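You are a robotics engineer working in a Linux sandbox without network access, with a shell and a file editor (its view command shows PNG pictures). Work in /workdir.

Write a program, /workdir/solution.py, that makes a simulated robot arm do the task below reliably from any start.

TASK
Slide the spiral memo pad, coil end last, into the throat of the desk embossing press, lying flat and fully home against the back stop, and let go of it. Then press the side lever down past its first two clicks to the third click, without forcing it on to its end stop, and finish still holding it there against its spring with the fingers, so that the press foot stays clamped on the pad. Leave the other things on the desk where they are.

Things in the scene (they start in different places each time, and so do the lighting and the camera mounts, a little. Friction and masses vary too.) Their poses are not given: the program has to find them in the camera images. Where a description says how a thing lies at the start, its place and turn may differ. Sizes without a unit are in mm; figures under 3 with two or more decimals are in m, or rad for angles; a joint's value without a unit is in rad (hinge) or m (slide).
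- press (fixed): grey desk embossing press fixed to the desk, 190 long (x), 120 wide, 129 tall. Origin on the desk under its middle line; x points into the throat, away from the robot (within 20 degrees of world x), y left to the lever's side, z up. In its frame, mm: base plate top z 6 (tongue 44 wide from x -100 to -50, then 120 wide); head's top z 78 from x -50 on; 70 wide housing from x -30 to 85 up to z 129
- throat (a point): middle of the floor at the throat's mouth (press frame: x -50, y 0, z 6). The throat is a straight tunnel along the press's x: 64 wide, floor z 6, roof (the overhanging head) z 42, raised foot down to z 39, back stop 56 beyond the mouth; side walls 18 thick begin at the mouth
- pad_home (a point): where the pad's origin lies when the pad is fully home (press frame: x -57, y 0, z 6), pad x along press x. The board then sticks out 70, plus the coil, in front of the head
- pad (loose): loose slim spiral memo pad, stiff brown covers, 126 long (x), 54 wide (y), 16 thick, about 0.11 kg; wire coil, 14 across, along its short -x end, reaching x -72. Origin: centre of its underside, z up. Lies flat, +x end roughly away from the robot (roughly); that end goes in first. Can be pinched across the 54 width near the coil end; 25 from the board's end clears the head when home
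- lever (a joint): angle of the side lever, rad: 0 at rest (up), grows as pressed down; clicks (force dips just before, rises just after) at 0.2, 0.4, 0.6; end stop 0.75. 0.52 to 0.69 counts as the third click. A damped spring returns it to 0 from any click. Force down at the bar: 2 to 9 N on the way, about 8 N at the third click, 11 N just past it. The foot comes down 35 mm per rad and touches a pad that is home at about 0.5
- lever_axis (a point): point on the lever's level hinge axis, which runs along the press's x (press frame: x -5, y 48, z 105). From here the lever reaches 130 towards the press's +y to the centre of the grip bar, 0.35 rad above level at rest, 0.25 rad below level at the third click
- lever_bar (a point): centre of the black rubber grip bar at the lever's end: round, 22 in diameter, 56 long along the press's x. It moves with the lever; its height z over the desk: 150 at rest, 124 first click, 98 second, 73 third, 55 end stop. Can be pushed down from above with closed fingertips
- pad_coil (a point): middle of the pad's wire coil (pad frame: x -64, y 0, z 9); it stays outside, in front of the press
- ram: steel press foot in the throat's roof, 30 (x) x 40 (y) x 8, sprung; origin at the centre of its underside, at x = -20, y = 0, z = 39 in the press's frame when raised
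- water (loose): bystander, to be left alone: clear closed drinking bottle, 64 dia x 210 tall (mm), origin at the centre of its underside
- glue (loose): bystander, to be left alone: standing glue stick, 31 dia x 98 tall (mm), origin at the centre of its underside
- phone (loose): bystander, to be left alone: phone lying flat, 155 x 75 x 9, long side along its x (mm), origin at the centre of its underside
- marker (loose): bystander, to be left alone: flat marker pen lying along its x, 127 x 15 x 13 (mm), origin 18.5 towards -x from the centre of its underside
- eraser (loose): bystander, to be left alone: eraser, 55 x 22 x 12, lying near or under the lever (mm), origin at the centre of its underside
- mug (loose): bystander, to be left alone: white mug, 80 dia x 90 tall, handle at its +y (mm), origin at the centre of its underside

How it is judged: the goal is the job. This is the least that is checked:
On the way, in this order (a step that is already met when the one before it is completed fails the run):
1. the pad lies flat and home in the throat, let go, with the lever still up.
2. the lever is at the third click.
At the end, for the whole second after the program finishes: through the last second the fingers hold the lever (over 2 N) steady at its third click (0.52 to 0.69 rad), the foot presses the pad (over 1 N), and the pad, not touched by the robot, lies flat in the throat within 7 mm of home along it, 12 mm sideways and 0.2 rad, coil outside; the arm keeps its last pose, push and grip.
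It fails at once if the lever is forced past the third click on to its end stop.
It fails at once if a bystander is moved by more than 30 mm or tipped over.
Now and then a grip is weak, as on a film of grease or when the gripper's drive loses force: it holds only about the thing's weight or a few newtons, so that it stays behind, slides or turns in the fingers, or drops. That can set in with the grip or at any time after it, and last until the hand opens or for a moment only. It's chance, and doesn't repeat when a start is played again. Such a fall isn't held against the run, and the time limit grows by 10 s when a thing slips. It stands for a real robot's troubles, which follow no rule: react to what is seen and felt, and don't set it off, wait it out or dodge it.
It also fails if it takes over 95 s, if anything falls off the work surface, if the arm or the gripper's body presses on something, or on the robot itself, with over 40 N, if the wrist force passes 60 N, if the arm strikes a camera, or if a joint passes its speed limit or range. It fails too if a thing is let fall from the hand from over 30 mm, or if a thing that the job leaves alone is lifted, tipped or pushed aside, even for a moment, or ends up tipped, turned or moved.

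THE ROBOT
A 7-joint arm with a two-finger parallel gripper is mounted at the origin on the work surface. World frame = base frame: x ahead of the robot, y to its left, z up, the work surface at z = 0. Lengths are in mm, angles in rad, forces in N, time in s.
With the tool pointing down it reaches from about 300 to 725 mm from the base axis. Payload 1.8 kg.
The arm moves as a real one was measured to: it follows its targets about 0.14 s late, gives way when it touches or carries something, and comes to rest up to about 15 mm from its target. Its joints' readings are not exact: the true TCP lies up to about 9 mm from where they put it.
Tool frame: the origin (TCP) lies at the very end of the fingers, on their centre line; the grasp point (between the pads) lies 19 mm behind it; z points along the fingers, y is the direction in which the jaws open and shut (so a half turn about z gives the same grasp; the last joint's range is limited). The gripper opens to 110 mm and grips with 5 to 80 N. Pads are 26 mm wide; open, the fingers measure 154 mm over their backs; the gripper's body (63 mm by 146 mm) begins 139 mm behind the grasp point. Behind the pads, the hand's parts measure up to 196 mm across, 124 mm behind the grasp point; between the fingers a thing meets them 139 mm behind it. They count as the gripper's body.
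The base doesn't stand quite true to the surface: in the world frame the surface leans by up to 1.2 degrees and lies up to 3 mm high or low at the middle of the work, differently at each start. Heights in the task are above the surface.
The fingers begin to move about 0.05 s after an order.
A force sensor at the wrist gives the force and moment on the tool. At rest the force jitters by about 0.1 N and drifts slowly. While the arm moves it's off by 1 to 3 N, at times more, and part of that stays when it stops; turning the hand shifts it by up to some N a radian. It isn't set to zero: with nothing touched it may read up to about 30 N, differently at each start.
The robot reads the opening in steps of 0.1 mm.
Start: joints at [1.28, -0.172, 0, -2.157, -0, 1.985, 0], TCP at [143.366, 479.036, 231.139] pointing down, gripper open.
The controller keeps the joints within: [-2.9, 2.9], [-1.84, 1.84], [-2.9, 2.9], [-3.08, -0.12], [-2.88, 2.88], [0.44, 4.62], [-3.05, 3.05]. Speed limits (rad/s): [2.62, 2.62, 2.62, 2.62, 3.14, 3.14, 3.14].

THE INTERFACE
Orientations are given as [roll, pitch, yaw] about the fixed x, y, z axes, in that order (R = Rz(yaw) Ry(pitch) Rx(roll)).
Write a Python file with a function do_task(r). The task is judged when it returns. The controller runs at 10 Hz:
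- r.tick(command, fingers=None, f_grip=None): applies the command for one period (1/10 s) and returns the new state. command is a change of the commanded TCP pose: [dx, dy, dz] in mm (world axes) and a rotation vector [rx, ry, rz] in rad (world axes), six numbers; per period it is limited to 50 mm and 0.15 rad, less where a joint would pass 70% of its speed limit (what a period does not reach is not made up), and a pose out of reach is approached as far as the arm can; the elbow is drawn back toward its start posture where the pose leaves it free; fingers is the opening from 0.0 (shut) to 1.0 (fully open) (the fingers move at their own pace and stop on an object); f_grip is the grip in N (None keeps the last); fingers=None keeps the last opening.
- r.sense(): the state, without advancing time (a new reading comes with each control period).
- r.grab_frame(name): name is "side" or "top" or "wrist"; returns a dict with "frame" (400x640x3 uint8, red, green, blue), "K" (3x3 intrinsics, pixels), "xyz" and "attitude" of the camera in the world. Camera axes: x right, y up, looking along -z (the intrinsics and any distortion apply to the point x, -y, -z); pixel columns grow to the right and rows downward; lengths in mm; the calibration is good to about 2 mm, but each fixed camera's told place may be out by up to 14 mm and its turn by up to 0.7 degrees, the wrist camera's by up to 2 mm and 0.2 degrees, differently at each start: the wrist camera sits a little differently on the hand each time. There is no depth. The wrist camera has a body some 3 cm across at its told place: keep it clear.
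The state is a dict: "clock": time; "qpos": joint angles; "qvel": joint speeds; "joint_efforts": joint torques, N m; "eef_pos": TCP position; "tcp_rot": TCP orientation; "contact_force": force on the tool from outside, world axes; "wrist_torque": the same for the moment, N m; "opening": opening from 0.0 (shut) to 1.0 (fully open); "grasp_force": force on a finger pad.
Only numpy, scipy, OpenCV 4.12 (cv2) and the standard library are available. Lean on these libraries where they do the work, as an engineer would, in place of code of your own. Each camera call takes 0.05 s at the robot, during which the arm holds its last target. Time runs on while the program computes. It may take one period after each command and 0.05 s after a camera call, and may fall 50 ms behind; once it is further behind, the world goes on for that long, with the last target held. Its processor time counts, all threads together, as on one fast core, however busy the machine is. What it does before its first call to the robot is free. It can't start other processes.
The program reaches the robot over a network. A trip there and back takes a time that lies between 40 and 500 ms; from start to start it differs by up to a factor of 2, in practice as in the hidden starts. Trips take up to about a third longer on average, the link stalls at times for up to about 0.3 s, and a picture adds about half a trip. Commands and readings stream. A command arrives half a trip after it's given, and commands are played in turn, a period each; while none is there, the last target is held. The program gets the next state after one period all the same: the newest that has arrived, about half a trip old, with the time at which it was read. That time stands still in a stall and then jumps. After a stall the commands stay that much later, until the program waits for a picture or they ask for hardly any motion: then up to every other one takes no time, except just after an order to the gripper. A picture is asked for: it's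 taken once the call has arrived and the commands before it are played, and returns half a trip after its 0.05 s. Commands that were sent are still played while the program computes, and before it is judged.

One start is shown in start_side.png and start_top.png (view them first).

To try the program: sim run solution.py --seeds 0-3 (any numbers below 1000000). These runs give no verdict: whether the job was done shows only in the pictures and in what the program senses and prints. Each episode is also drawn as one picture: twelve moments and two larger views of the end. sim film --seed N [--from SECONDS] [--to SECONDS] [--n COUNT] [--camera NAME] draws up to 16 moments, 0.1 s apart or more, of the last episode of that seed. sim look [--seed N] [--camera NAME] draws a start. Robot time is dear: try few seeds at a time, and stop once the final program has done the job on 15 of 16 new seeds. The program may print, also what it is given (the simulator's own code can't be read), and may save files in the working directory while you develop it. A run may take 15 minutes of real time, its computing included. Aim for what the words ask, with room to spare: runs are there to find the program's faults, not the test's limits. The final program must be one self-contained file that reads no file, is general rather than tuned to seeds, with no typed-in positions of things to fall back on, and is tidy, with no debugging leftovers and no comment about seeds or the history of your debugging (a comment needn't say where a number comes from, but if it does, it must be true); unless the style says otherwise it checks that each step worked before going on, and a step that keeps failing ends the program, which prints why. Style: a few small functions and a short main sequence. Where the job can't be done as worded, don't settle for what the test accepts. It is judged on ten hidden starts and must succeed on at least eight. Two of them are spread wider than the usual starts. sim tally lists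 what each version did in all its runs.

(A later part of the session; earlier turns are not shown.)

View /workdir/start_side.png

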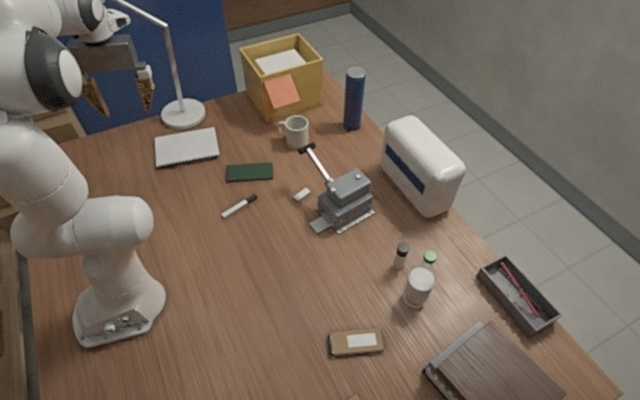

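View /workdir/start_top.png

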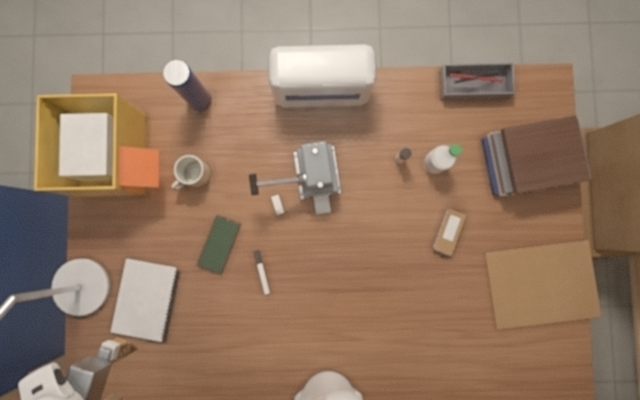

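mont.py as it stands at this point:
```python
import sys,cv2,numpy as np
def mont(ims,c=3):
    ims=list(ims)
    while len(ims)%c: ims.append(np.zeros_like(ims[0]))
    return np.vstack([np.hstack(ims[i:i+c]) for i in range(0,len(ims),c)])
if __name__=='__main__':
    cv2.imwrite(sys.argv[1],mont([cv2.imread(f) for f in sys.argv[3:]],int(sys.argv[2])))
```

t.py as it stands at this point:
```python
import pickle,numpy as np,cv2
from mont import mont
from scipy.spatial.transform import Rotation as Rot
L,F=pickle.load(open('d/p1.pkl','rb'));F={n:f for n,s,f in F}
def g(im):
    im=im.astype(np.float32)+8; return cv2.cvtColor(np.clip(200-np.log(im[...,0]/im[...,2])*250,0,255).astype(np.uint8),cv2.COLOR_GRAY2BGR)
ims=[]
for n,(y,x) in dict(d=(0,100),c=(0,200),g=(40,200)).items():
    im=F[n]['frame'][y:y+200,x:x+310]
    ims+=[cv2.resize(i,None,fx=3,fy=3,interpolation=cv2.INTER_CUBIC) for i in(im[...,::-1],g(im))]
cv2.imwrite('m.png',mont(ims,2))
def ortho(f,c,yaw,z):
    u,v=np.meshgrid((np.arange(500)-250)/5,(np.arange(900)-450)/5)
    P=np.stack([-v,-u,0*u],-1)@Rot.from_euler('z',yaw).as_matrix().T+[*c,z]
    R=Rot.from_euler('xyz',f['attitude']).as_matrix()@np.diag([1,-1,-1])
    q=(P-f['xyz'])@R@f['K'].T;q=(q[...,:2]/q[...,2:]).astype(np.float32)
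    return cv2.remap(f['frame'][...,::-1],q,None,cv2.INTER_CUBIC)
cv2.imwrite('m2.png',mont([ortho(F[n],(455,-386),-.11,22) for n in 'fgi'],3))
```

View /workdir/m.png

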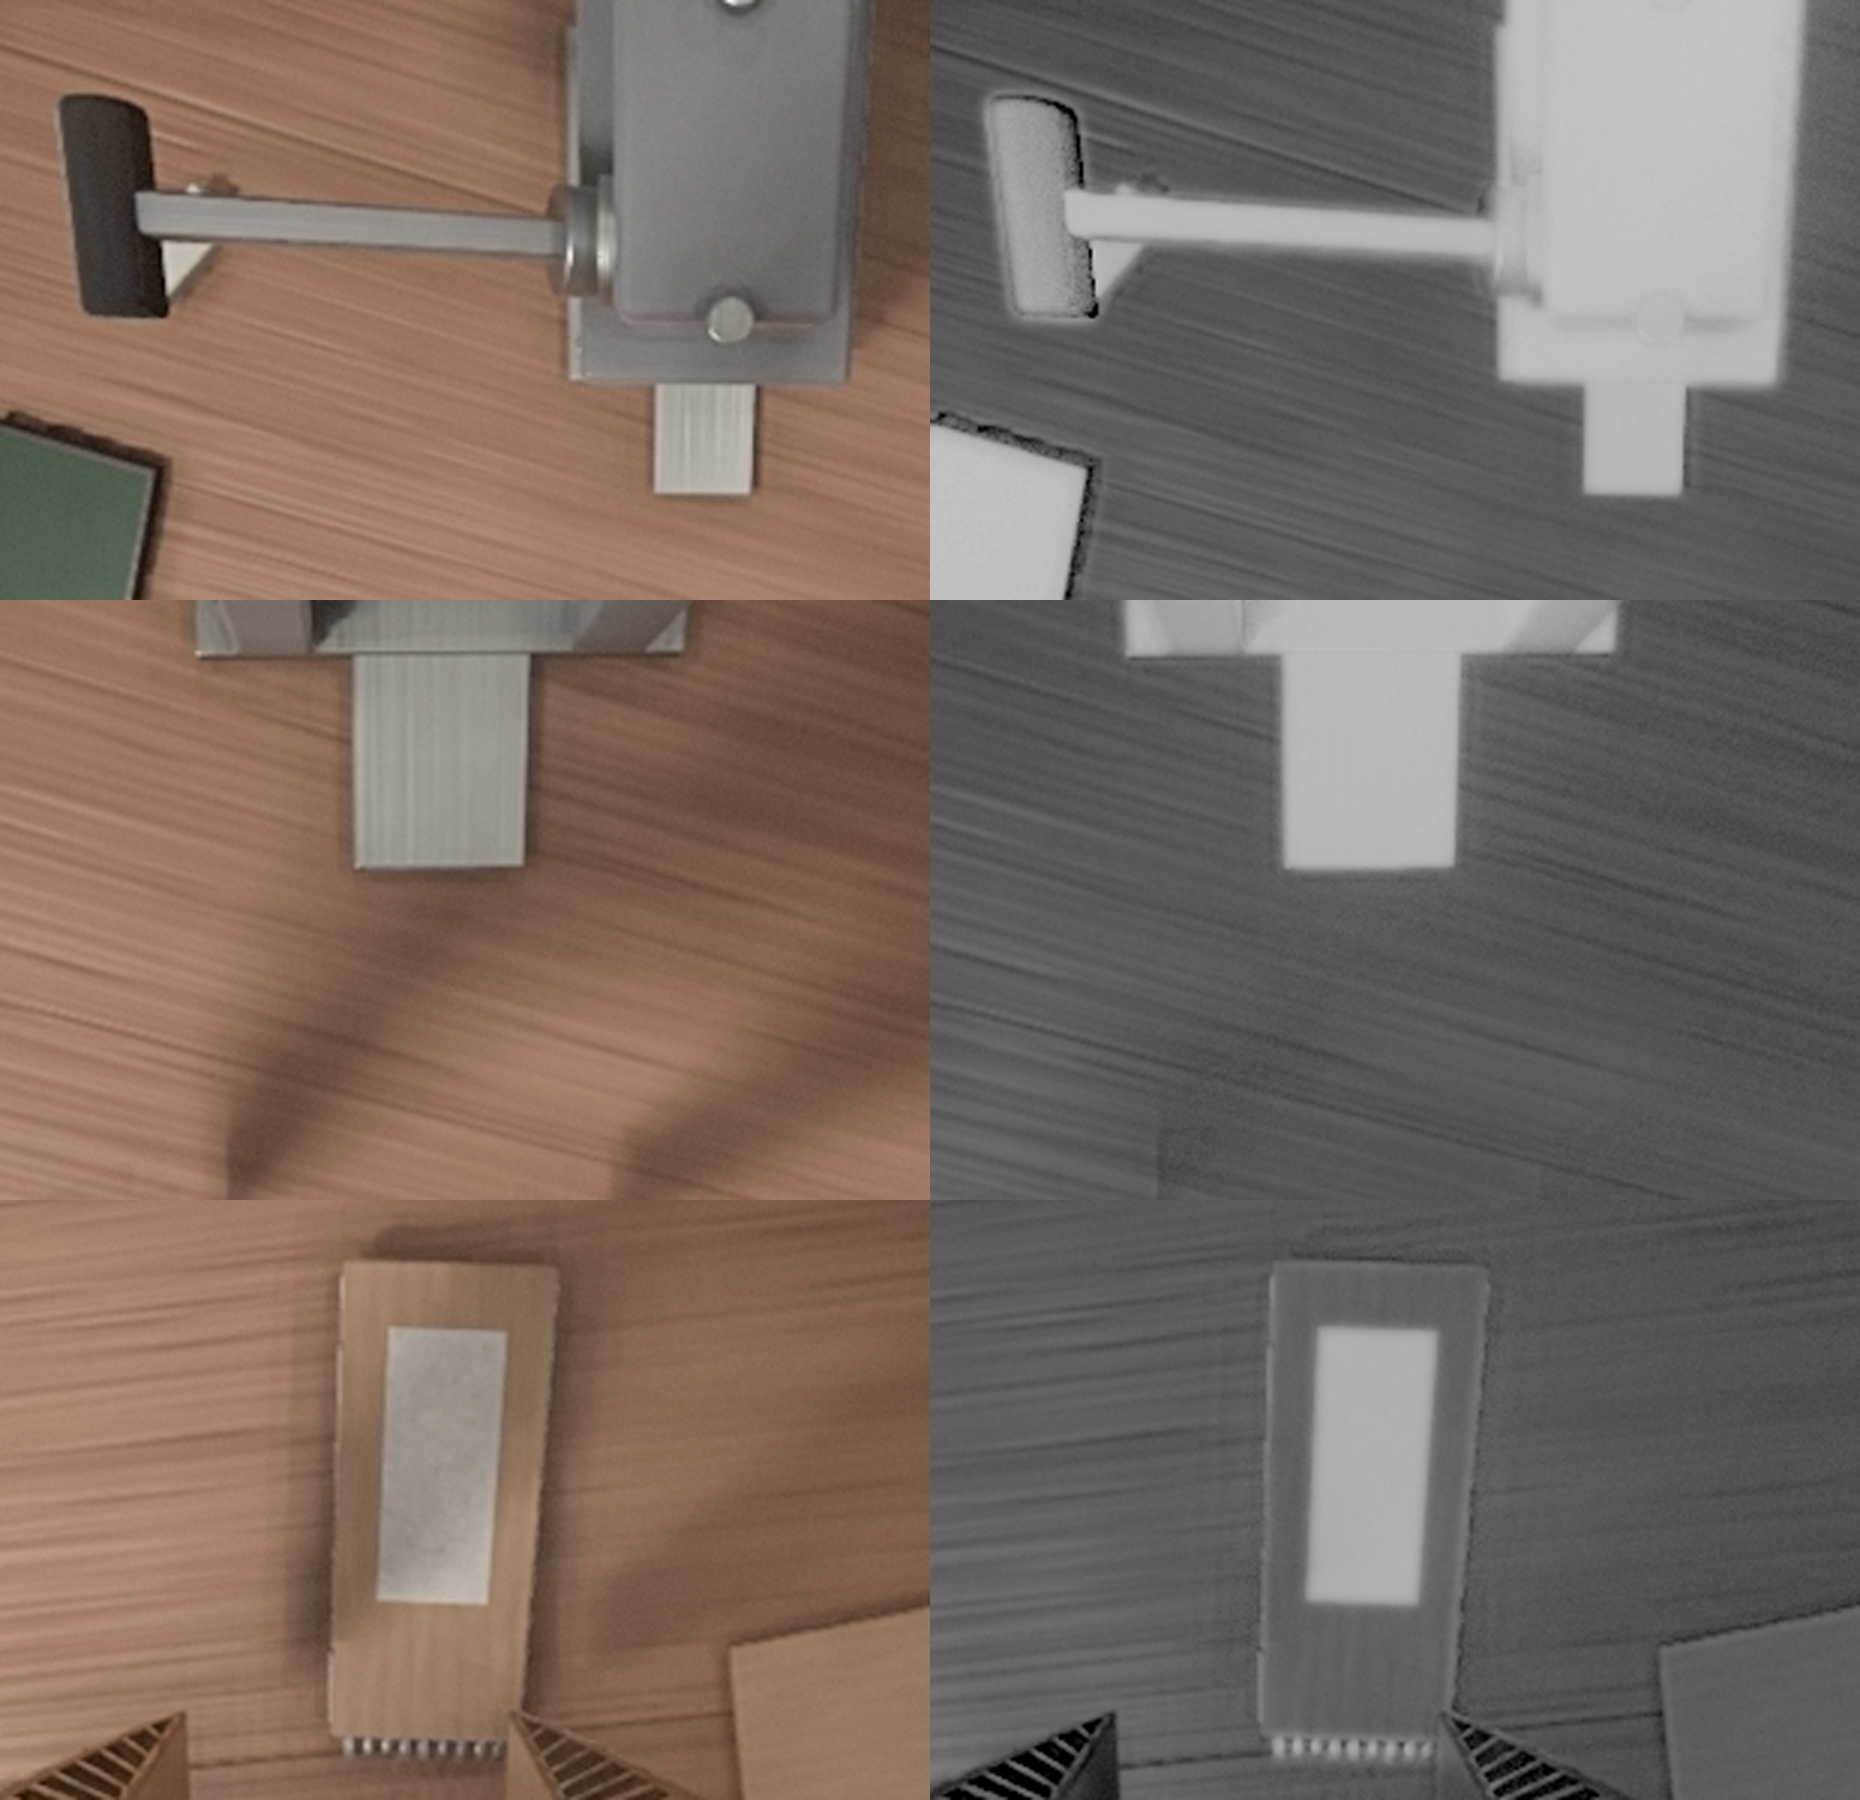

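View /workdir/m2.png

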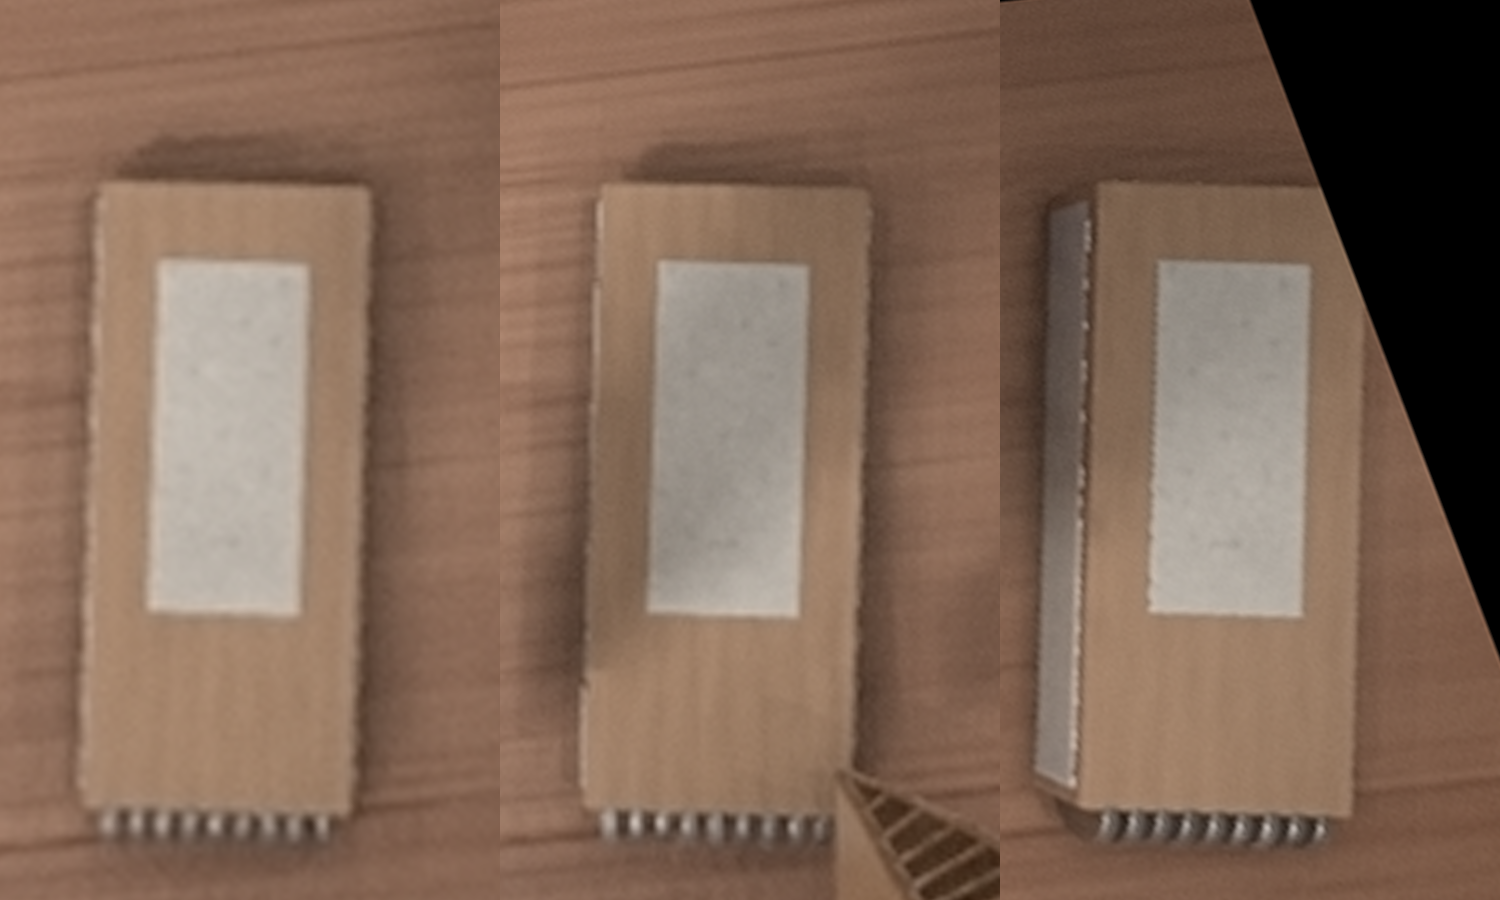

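```bash
cd /workdir; cat > solution.py <<'E'
"""Slide the memo pad into the embossing press, then hold the lever at its third click.

The top camera finds things roughly; the wrist camera measures them by fitting model
outlines to the edges between grey and brown. Poses are 4x4 matrices; mm, rad, N.
"""
from collections import deque
from itertools import product

import cv2
import numpy as np
from numpy.linalg import inv, norm
from scipy.ndimage import distance_transform_edt, map_coordinates
from scipy.optimize import least_squares
from scipy.spatial.transform import Rotation

FLOOR, HOME_X = 6, -57          # throat floor and the pad's origin at home, press frame
ENTRY_X = -128                  # pad origin with its nose just before the mouth
RIDE_Z = 14                     # pad underside while it enters the throat
GRIP_X, PAD_WIDTH = -38, 54     # where the pad is pinched, pad frame
CARRY_Z, TRAVEL_Z = 28, 235     # carrying low, and travelling clear of the bottle
FULL_GAP, OPEN_GAP, GRIP_FORCE = 110, 72, 50
BAR_RADIUS, THIRD_CLICK = 11, 0.6
REACH = (250, 800)              # distances from the base at which things are looked for
CELL, MAP_HALF = 2.5, 200       # desk maps: mm per cell, cells from centre to border
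DOWN = np.array([0.0, 0.0, -1.0])


class Failure(Exception):
    """A step did not work."""


# ---------------------------------------------------------------- geometry

def pose(x=0.0, y=0.0, z=0.0, yaw=0.0, pitch=0.0, roll=0.0):
    T = np.eye(4)
    T[:3, :3] = Rotation.from_euler("xyz", [roll, pitch, yaw]).as_matrix()
    T[:3, 3] = x, y, z
    return T


def coords(T):
    """x, y, z, yaw, pitch, roll of a pose."""
    return np.r_[T[:3, 3], Rotation.from_matrix(T[:3, :3]).as_euler("xyz")[::-1]]


def level(T):
    return pose(*coords(T)[:4])


def hand_at(T, x=0.0, y=0.0, z=0.0, yaw=0.0):
    """The hand pointing straight down at a point of the frame T."""
    return pose(*apply(T, [x, y, z]), coords(T)[3] + yaw, 0, np.pi)


def at_height(T, z):
    return pose(z=z - T[2, 3]) @ T


def apply(T, points):
    return np.asarray(points) @ T[:3, :3].T + T[:3, 3]


def change(A, B):
    """Shift and rotation vector, in world axes, that lead from A to B."""
    turn = Rotation.from_matrix(B[:3, :3] @ A[:3, :3].T).as_rotvec()
    return np.r_[B[:3, 3] - A[:3, 3], turn]


def changed(A, step):
    B = A.copy()
    B[:3, 3] += step[:3]
    B[:3, :3] = Rotation.from_rotvec(step[3:]).as_matrix() @ A[:3, :3]
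    return B


def box(xs, ys, zs):
    return np.array(list(product(xs, ys, zs)), float)


def lever_frame(angle):
    return pose(-5, 48, 105, roll=0.35 - angle)


def bar_top(angle):
    return apply(lever_frame(angle), [0, 130, 0]) + [0, 0, BAR_RADIUS]


# Models are lists of convex solids, each given by its corners.
BAR = np.array([[x, 130 + BAR_RADIUS * np.cos(a), BAR_RADIUS * np.sin(a)]
                for x in (-28, 28) for a in np.arange(24) * np.pi / 12])
HEAD = [box((-50, 85), (-50, 50), (42, 78)), box((-30, 85), (-35, 35), (78, 129))]
PRESS = HEAD + [box((-100, -50), (-22, 22), (0, 6)), box((-50, 90), (-60, 60), (0, 6)),
                box((-50, 85), (-50, 50), (6, 42)), apply(lever_frame(0), BAR),
                apply(lever_frame(0), box((-6, 6), (0, 130), (-4, 4)))]
COVER = box((-63, 63), (-27, 27), (16,))
LABEL = box((-23, 47), (-15, 15), (16,))
HELD = inv(hand_at(pose(), GRIP_X))     # the pad in the hand's frame after a good grasp


# ---------------------------------------------------------------- vision

class View:
    """One picture, as greyness (wood 0, grey 1) and the yellowness of the pad's cover."""

    def __init__(self, shot):
        self.K = np.asarray(shot["K"])
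        self.camera = pose(*shot["xyz"], *shot["attitude"][::-1]) @ pose(roll=np.pi)
        red, green, blue = cv2.split(np.log(shot["frame"].astype(np.float32) + 8))
        warmth = red - blue
        self.grey = np.clip(1 - warmth / np.percentile(warmth[::4, ::4], 70), -0.2, 1)
        self.yellow = np.clip(10 * (green - 0.5 * (red + blue)), -1, 1)

    def project(self, points):
        rays = apply(inv(self.camera), points) @ self.K.T
        return rays[..., :2] / rays[..., 2:]

    def on_plane(self, points, z):
        """Where the lines of sight through the points meet the height z."""
        eye = self.camera[:3, 3]
        rays = points - eye
        return eye + rays * (z - eye[2]) / rays[..., 2:]

    def desk_map(self, z):
        """Both colours rectified on to the height z, and the world point of every cell."""
        centre = self.on_plane(apply(self.camera, [0, 0, 1]), z)
        cells = np.mgrid[-MAP_HALF:MAP_HALF + 1, -MAP_HALF:MAP_HALF + 1, 0:1][..., 0]
        points = centre + CELL * np.moveaxis(cells, 0, -1)
        pixels = self.project(points).astype(np.float32)
        return cv2.remap(np.dstack([self.grey, self.yellow]), pixels, None, cv2.INTER_LINEAR), points


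def paint(image, corners, colour):
    cv2.fillConvexPoly(image, cv2.convexHull(np.int32(np.round(corners * 16))), colour, shift=4)


def search(view, name, coloured_solids, z, yaws):
    """Rough pose on the desk, by matching a drawing of the model at each yaw."""
    image, points = view.desk_map(z)
    centre = points[MAP_HALF, MAP_HALF]
    distance = norm(points[..., :2], axis=-1)
    in_reach = (REACH[0] < distance) & (distance < REACH[1])
    matches = []
    for yaw in yaws:
        shapes = [(view.on_plane(apply(pose(*centre[:2], 0, yaw), solid), z) - centre)[:, :2] / CELL
                  for solid, _ in coloured_solids]
        low = np.vstack(shapes).min(0).astype(int) - 4
        high = np.vstack(shapes).max(0).astype(int) + 4
        drawing = np.zeros((*(high - low + 1), 2), np.float32)
        for shape, (_, colour) in zip(shapes, coloured_solids):
            paint(drawing, (shape - low)[:, ::-1], colour)
        score = cv2.matchTemplate(image, drawing, cv2.TM_CCOEFF_NORMED)
        score = np.pad(score, np.c_[-low, high]) * in_reach
        matches.append((score.max(), *points.reshape(-1, 3)[score.argmax(), :2], yaw))
    score, x, y, yaw = max(matches)
    if score < 0.5:
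        raise Failure(f"cannot find the {name} (best match {score:.2f})")
    return pose(x, y, 0, yaw)


def search_press(view):
    return search(view, "press", [(solid, (1, 0.5)) for solid in PRESS], 78, np.linspace(-0.5, 0.5, 13))


def search_pad(view, heading=0.0):
    return search(view, "pad", [(COVER, (0.1, 0.9)), (LABEL, (0.8, 0.5))], 16,
                  heading + np.linspace(-1.5, 1.5, 25))


def outline(view, solids, T, in_front):
    """Model points on the visible silhouette, with their outward normals in the picture."""
    covered = np.zeros(view.grey.shape, np.uint8)
    points, normals = [], []
    for solid in in_front:
        paint(covered, view.project(solid), 1)
    covered = cv2.dilate(covered, np.ones((7, 7), np.uint8))
    for solid in solids:
        pixels = view.project(apply(T, solid))
        paint(covered, pixels, 1)
        hull = cv2.convexHull(np.float32(pixels), returnPoints=False).ravel()
        for a, b in zip(hull, np.roll(hull, -1)):
            du, dv = pixels[b] - pixels[a]
            length = np.hypot(du, dv)
            for along in np.arange(2, length - 2, 2):
                points.append(solid[a] + (solid[b] - solid[a]) * along / length)
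                normals.append([dv / length, -du / length])
    points, normals = np.reshape(points, (-1, 3)), np.reshape(normals, (-1, 2))
    outside = view.project(apply(T, points)) + 3 * normals
    seen = map_coordinates(covered, outside.T[::-1], order=0, cval=1) == 0
    return points[seen], normals[seen]


def find_edges(view, pixels, normals, span):
    """The strongest step from grey to brown along each normal, and whether it is clear."""
    offsets = np.arange(-span - 1, span + 1.1, 0.25)
    lines = pixels[:, None] + offsets[:, None] * normals[:, None]
    profile = map_coordinates(view.grey, [lines[..., 1], lines[..., 0]], order=1, mode="nearest")
    drop, offsets = profile[:, :-8] - profile[:, 8:], offsets[4:-4]
    near_peak = abs(offsets - offsets[drop.argmax(1), None]) <= 1.5
    weight = near_peak * np.maximum(drop - drop.max(1, keepdims=True) / 2, 1e-6)
    return pixels + (weight @ offsets / weight.sum(1))[:, None] * normals, drop.max(1) > 0.2


def fit(view, solids, guess, spread, in_front=(), spans=(12, 6, 3)):
    """Refine a pose whose coords are uncertain by `spread`: (share of outline found, pose)."""
    step = np.zeros(6)
    for span in spans:
        T = guess @ pose(*step * spread)
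        points, normals = outline(view, solids, T, in_front)
        if len(points) < 15:
            return 0.0, guess
        edges, clear = find_edges(view, view.project(apply(T, points)), normals, span)

        def misses(s):
            return ((view.project(apply(guess @ pose(*s * spread), points)) - edges) * normals).sum(1)

        step = least_squares(lambda s: np.r_[misses(s)[clear], s / 2], step,
                             loss="cauchy", f_scale=span / 5, max_nfev=15).x
    return np.mean(clear & (abs(misses(step)) < 1)), guess @ pose(*step * spread)


def measure_press(view, guess, spread, spans):
    share, press = fit(view, PRESS, guess, spread, spans=spans)
    if share < 0.4:
        raise Failure(f"the press is not where expected ({share:.0%} of its outline found)")
    return press


def measure_pad(view, guesses, press, pitch_spread=0.03):
    """The pad's pose from its white label, starting from each guess in turn."""
    head = [apply(press, solid) for solid in HEAD]
    share, pad = max((fit(view, [LABEL], guess, (10, 10, 4, 0.1, pitch_spread, 0.01), head)
                      for guess in guesses), key=lambda result: result[0])
    if share < 0.8:
        raise Failure("the pad is not where expected")
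    return pad


class Clutter:
    """Distances to everything on the desk but the pad, from the top camera."""

    def __init__(self, view, pad):
        image, points = view.desk_map(16)
        self.corner = points[0, 0, :2]
        things = cv2.morphologyEx(np.uint8(image[..., 0] > 0.6), cv2.MORPH_OPEN, np.ones((5, 5), np.uint8))
        paint(things, self.cells(apply(pad, box((-80, 70), (-35, 35), (0,))))[:, ::-1], 0)
        self.distance = CELL * distance_transform_edt(things == 0)

    def cells(self, points):
        return (points[..., :2] - self.corner) / CELL

    def cost(self, a, b):
        """Length of a carry between two pad coords, weighted up where pad or fingers come close."""
        shape = np.vstack([box(np.linspace(-72, 63, 7), (-27, 0, 27), (0,)), box((-51, -25), (-60, 60), (0,))])
        x, y, _, yaw = np.linspace(a[:4], b[:4], 30).T[..., None]
        swept = x + 1j * y + np.exp(1j * yaw) * (shape[:, 0] + 1j * shape[:, 1])
        cells = self.cells(np.dstack([swept.real, swept.imag]))
        room = map_coordinates(self.distance, cells.T, order=1, mode="nearest").min(0)
        room = np.minimum(room, np.hypot(x, y).ravel() - 290)
        return norm(b[:2] - a[:2]) * np.mean(1 + (np.maximum(50 - room, 0) / 12) ** 4)

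    def route(self, pad, press):
        """Two waypoints for the pad: one round the clutter, one straight before the tongue."""
        start = coords(pad)
        ends = [coords(press @ pose(ENTRY_X - back)) for back in (55, 90, 130)]
        vias = [start + [dx, dy, 0, 0, 0, 0] for dx, dy in product(range(-240, 41, 40), range(-80, 161, 40))]
        entry = coords(press @ pose(ENTRY_X - 50))
        best = min(product(vias, ends),
                   key=lambda w: self.cost(start, w[0]) + self.cost(*w) + self.cost(w[1], entry))
        return [pose(x, y, z + CARRY_Z, yaw) for x, y, z, yaw, *_ in best]


# ---------------------------------------------------------------- motion

class Arm:
    """Moves the hand to goals, trimming the command against the arm's sag and friction."""

    def __init__(self, robot):
        self.robot = robot
        self.state = robot.sense()
        self.goal = self.command = self.hand
        self.trims = deque([np.zeros(6)] * 5, maxlen=5)
        self.hand_in_camera = inv(self.look().camera) @ self.hand

    @property
    def hand(self):
        return pose(*self.state["eef_pos"], *self.state["tcp_rot"][::-1])

    @property
    def force(self):
        return np.asarray(self.state["contact_force"])

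    @property
    def gap(self):
        return self.state["opening"] * FULL_GAP

    def look(self):
        return View(self.robot.grab_frame("wrist"))

    def tick(self, error=None, **gripper):
        """One period; `error` is trimmed out, less the trim that is still on its way."""
        trim = self.trims[-1]
        if error is not None:
            trim = trim + 0.5 * (error - 0.65 * (trim - self.trims[0]))
        limit = np.repeat([25, 0.08], 3)
        self.trims.append(np.clip(trim, -limit, limit))
        command, clock = changed(self.goal, self.trims[-1]), self.state["clock"]
        self.state = self.robot.tick(change(self.command, command), **gripper)
        self.command = command
        for _ in range(5):      # hold still while the link stalls
            if self.state["clock"] == clock:
                self.state = self.robot.tick(np.zeros(6))

    def wait(self, ticks):
        for _ in range(ticks):
            self.tick()

    def move(self, goal, speed=300, check=lambda: None):
        start, step = self.goal, change(self.goal, goal)
        ticks = 3 + int(10 * max(norm(step[:3]) / speed, norm(step[3:]) / 0.85))
        for phase in np.linspace(0, np.pi, ticks + 1)[1:]:
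            self.goal = changed(start, step * (1 - np.cos(phase)) / 2)
            self.tick()
            check()

    def settle(self, tolerance=1.5):
        self.wait(4)
        for _ in range(30):
            error = change(self.hand, self.goal)
            if norm(error[:3]) < tolerance and norm(error[3:]) < tolerance / 150:
                return
            self.tick(error)
        if norm(error[:3]) > 3 * tolerance:
            raise Failure(f"the hand stays {norm(error[:3]):.0f} mm from its goal")

    def creep(self, direction, distance, speed, limit):
        """Go along a line until the force against the hand passes `limit`; True if it did."""
        start, rest = self.hand, self.force
        for _ in range(int((distance + 30) / speed * 10)):
            self.goal = pose(*direction * speed / 10) @ self.goal
            error = change(self.hand, self.goal)
            error[:3] -= direction * (error[:3] @ direction)
            self.tick(error)
            touched = (rest - self.force) @ direction > limit
            if touched or change(start, self.hand)[:3] @ direction >= distance:
                break
        lead = change(self.hand, self.goal)[:3] @ direction
        self.goal = pose(*-lead * direction) @ self.goal
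        return touched

    def fingers(self, gap):
        self.tick(fingers=gap / FULL_GAP, f_grip=GRIP_FORCE)

    def wait_for_fingers(self):
        self.wait(5)
        for _ in range(15):
            before = self.gap
            self.tick()
            if abs(self.gap - before) < 0.3:
                return


# ---------------------------------------------------------------- steps

def survey(arm):
    """Poses of the press and the pad, and the clutter between them."""
    top = View(arm.robot.grab_frame("top"))
    rough_press, rough_pad = search_press(top), search_pad(top)
    arm.move(hand_at(rough_press, x=-90, y=30, z=TRAVEL_Z))
    arm.wait(4)
    press = measure_press(arm.look(), rough_press, (20, 20, 6, 0.1, 0.01, 0.01), (36, 24, 12, 6, 3))
    arm.move(hand_at(rough_pad, x=-70, z=TRAVEL_Z))
    pad = look_for_pad(arm, press)
    clutter = Clutter(top, rough_pad)
    clutter.corner = clutter.corner + (change(rough_press, press) + change(rough_pad, pad))[:2] / 2
    return press, pad, clutter


def look_for_pad(arm, press):
    arm.wait(4)
    view = arm.look()
    return measure_pad(view, [search_pad(view, coords(arm.goal)[3])], press)


def check_gap(arm):
    if abs(arm.gap - PAD_WIDTH) > 6:
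        raise Failure(f"the pad is not between the fingers (gap {arm.gap:.0f} mm)")


def check_hold(arm, view, press):
    """The pad's pose in the hand's frame, provided that it has not slipped far."""
    hand = view.camera @ arm.hand_in_camera
    held = inv(hand) @ measure_pad(view, [hand @ HELD], press, pitch_spread=0.1)
    x, _, z, _, pitch, _ = coords(pose(-GRIP_X) @ inv(HELD) @ held @ pose(GRIP_X))
    if abs(x) > 10 or abs(z) > 7 or abs(pitch) > 0.14:
        raise Failure("the pad has slipped in the fingers")
    return held


def grasp(arm, pad, press):
    """Pinch the pad near its coil, with the fingertips level with its underside."""
    arm.fingers(OPEN_GAP)
    arm.move(at_height(hand_at(pad, GRIP_X), arm.goal[2, 3]))
    arm.settle(4)
    arm.move(hand_at(pad, GRIP_X, z=28))
    arm.settle(3)
    pad = measure_pad(arm.look(), [pad], press)
    arm.move(hand_at(pad, GRIP_X, z=22))
    arm.settle(2)
    arm.creep(DOWN, 25, speed=22, limit=3.5)
    if apply(inv(pad), arm.hand[:3, 3])[2] > 9:
        raise Failure("the fingers did not get down beside the pad")
    arm.fingers(0)
    arm.wait_for_fingers()
    check_gap(arm)


def carry(arm, press, clutter):
    """Take the pad low over the desk to the front of the press."""
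    pad = level(arm.hand @ HELD)
    for waypoint in [pose(z=CARRY_Z) @ pad] + clutter.route(pad, press):
        arm.move(hand_at(waypoint, GRIP_X), speed=170, check=lambda: check_gap(arm))
        arm.wait(2)
        check_hold(arm, arm.look(), press)
    arm.move(hand_at(press, ENTRY_X + GRIP_X - 5, z=RIDE_Z + 6), speed=100, check=lambda: check_gap(arm))


def insert(arm, press):
    """Line the held pad up with the throat, lay it on the floor and slide it to the stop."""
    arm.settle(3)
    view = arm.look()
    held = check_hold(arm, view, press)
    inward = press[:3, 0]

    def to_home():
        return HOME_X - (inv(press) @ arm.hand @ held)[0, 3]

    press = measure_press(view, press, (3, 3, 2, 0.01, 0.002, 0.002), (8, 4, 3))
    arm.move(press @ pose(max(ENTRY_X, HOME_X - to_home()), 0, RIDE_Z) @ inv(held), speed=60)
    arm.settle()
    if arm.creep(inward, to_home() - 20, speed=35, limit=7):
        raise Failure("the pad caught on its way into the throat")
    arm.creep(DOWN, RIDE_Z - FLOOR + 2, speed=18, limit=2.5)
    arm.goal = pose(z=1) @ arm.goal
    arm.wait(4)
    arm.creep(inward, to_home() + 4, speed=16, limit=6)
    return press


def release(arm):
    arm.fingers(OPEN_GAP)
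    arm.wait_for_fingers()
    arm.move(hand_at(arm.goal @ HELD, GRIP_X, z=45), speed=120)


def find_pad_again(arm, press):
    """Look along the throat first, then over the desk from higher up."""
    if norm(apply(inv(press), arm.goal[:3, 3])[:2] - [HOME_X + GRIP_X, 0]) < 85:
        arm.move(hand_at(press, ENTRY_X + GRIP_X, z=50), speed=150)
        arm.wait(3)
        try:
            return measure_pad(arm.look(), [press @ pose(x, 0, FLOOR) for x in range(HOME_X, -150, -15)], press)
        except Failure:
            print("The pad is not in line with the throat; looking from above.")
    arm.move(at_height(arm.goal, TRAVEL_Z))
    arm.fingers(FULL_GAP)
    arm.move(arm.goal @ pose(-np.clip(norm(arm.goal[:2, 3]) - 310, 0, 80)))
    return look_for_pad(arm, press)


def is_home(pad, press):
    x, y, _, yaw, _, _ = coords(inv(press) @ pad)
    return abs(x - HOME_X) < 3.5 and abs(y) < 8 and abs(yaw) < 0.15


def is_lined_up(pad, press):
    x, y, _ = apply(inv(press) @ pad, [63, 0, 0])
    return x > -75 and abs(y) < 20


def load_pad(arm, press, pad, clutter):
    """Get the pad home and let go of it, picking it up afresh whenever a step goes wrong."""
    for _ in range(4):
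        try:
            grasp(arm, pad, press)
            if not is_lined_up(pad, press):
                carry(arm, press, clutter)
            press = insert(arm, press)
        except Failure as why:
            print(f"Setting down to try again: {why}.")
            arm.wait(4)
            if abs(arm.gap - PAD_WIDTH) < 6:
                arm.creep(DOWN, arm.hand[2, 3] - press[2, 3], speed=25, limit=5)
        release(arm)
        pad = find_pad_again(arm, press)
        if is_home(pad, press):
            return
    raise Failure("the pad is still not home after four tries")


def press_lever(arm, press):
    """Push the bar down its arc with closed fingertips, their width across the bar."""
    def on_bar(angle, above=0.0):
        return hand_at(press, *bar_top(angle) + [0, 0, above], yaw=np.pi / 2)

    arm.move(at_height(arm.goal, press[2, 3] + 200))
    arm.fingers(0)
    arm.move(on_bar(0, 35))
    arm.move(on_bar(0, 12) @ pose(3))
    arm.settle()
    rest = arm.force
    for angle in np.arange(-0.09, THIRD_CLICK, 0.012):
        arm.goal = on_bar(angle)
        arm.tick(change(arm.hand, arm.goal) * [1, 1, 0, 1, 1, 1])
    arm.wait(4)
    for _ in range(25):
        arm.tick(np.clip(change(arm.hand, arm.goal), -4, 4) * 0.7)


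def do_task(r):
    arm = Arm(r)
    try:
        press, pad, clutter = survey(arm)
        load_pad(arm, press, pad, clutter)
        press_lever(arm, press)
    except Failure as why:
        print(f"Giving up: {why}.")
E
cat > t.py <<'E'
import pickle,time
from solution import *
import solution as S
from mont import mont
np.set_printoptions(suppress=True,linewidth=200,precision=3)
s,F0=pickle.load(open('d/p0.pkl','rb'))
L,F=pickle.load(open('d/p1.pkl','rb'));F={n:f for n,s,f in F}
mt=cv2.matchTemplate;best=[]
def m2(*a):
    r=mt(*a);best.append(r.max());return r
cv2.matchTemplate=m2
ims=[]
for i in (1,2,3,6,7,8,9,10,11,12,0):
    f=dict(F0['top']);im=cv2.imread(f'pics/look_{i}.png' if i else 'start_top.png');f['frame']=im[...,::-1].copy()
    t=time.process_time();v=View(f);best.clear();P=search_press(v);a=max(best);best.clear();Q=search_pad(v);b=max(best);t1=time.process_time()
    C=Clutter(v,Q);R=C.route(Q,P)
    print(i,coords(P)[:4],coords(Q)[:4],a,b,t1-t,time.process_time()-t1)
    if i==1:P1,Q1=P,Q
    pts=v.project(v.desk_map(16)[1][C.distance==0]).astype(int).clip(0,[639,399]);im[pts[:,1],pts[:,0],0]=255
    for T,ss in [(P,PRESS),(Q,[COVER])]+[(w,[COVER]) for w in R]:
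        for so in ss: cv2.polylines(im,[cv2.convexHull(np.int32(v.project(apply(T,so)).round()))],True,(0,255,0))
    ims.append(im)
cv2.imwrite('m.png',mont(ims,3))
t=time.process_time();sh,P=fit(View(F['d']),PRESS,P1,(20,20,6,.1,.01,.01),spans=(36,24,12,6,3));print(sh,coords(P),time.process_time()-t)
for n in 'abc':
    sh,T=fit(View(F[n]),PRESS,P,(3,3,2,.01,.002,.002),spans=(8,4,3));print(n,sh,coords(T))
for n in 'afghi':
    v=View(F[n]);best.clear();Q=search_pad(v);t=time.process_time();sh,T=fit(v,[LABEL],Q,(10,10,4,.1,.1,.01));print(n,max(best),sh,coords(T),time.process_time()-t)
E
python3 t.py
```

View /workdir/m.png

```text
1 [683.927  48.531   0.      0.25 ] [ 433.597 -358.668    0.      -0.125] 0.8575728 0.78979343 0.609968855 0.05520539499999999
2 [618.927 108.531   0.      0.   ] [463.597 373.832   0.      0.375] 0.79321843 0.6409424 0.548258935 0.06259634699999994
3 [633.927  -3.969   0.      0.   ] [ 483.597 -341.168    0.      -0.25 ] 0.85478896 0.7006593 0.5413574630000002 0.04752816499999968
6 [586.427 -86.469   0.     -0.25 ] [ 448.597 -336.168    0.      -0.375] 0.8364056 0.7719184 0.5476505439999997 0.0629406760000002
7 [568.927 -76.469   0.     -0.083] [ 496.097 -318.668    0.      -0.625] 0.7886578 0.79784817 0.5616753310000004 0.04884925499999948
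8 [ 691.427 -108.969    0.      -0.083] [ 596.097 -261.168    0.      -0.375] 0.70840895 0.7745283 0.5587007709999998 0.06712285299999987
9 [621.427  93.531   0.     -0.167] [ 346.097 -276.168    0.       0.375] 0.82536113 0.83128357 0.569873115 0.048500074999999754
10 [583.927   6.031   0.      0.167] [ 496.097 -183.668    0.      -0.25 ] 0.85260993 0.7816296 0.5672139509999994 0.0650332580000006
11 [521.427  86.031   0.      0.167] [ 456.097 -168.668    0.       0.75 ] 0.7864064 0.6943894 0.5729337020000003 0.054272054000000125
12 [638.927   1.031   0.     -0.25 ] [ 516.097 -188.668    0.       0.625] 0.8609766 0.77846086 0.5597087009999999 0.06263935700000012
0 [621.427   8.531   0.      0.083] [ 463.597 -361.168    0.      -0.375] 0.8147646 0.788962 0.521418315 0.04697482199999925
0.5675675675675675 [697.393  28.385   5.668   0.253  -0.002  -0.065] 0.09026672899999966
a 0.9398496240601504 [697.556  31.33    5.057   0.272  -0.001  -0.035]
b 1.0 [697.654  29.452   7.158   0.265  -0.001  -0.065]
c 0.7944444444444444 [697.319  30.783   6.203   0.274  -0.002   0.007]
a 0.6730235 0.8571428571428571 [ 464.481 -288.123   87.993   -0.132   -0.004    0.142] 0.01459702300000032
f 0.81287503 1.0 [ 447.288 -379.859   12.35    -0.135   -0.068   -0.002] 0.01289337999999951
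g 0.7868337 1.0 [ 446.195 -379.95     9.514   -0.14    -0.014   -0.004] 0.016802654999999334
h 0.7098143 1.0 [ 446.187 -378.422    8.882   -0.142    0.006   -0.014] 0.01513763300000015
i 0.67924523 1.0 [ 446.057 -378.368    8.736   -0.142    0.007   -0.014] 0.021482383000000382
```

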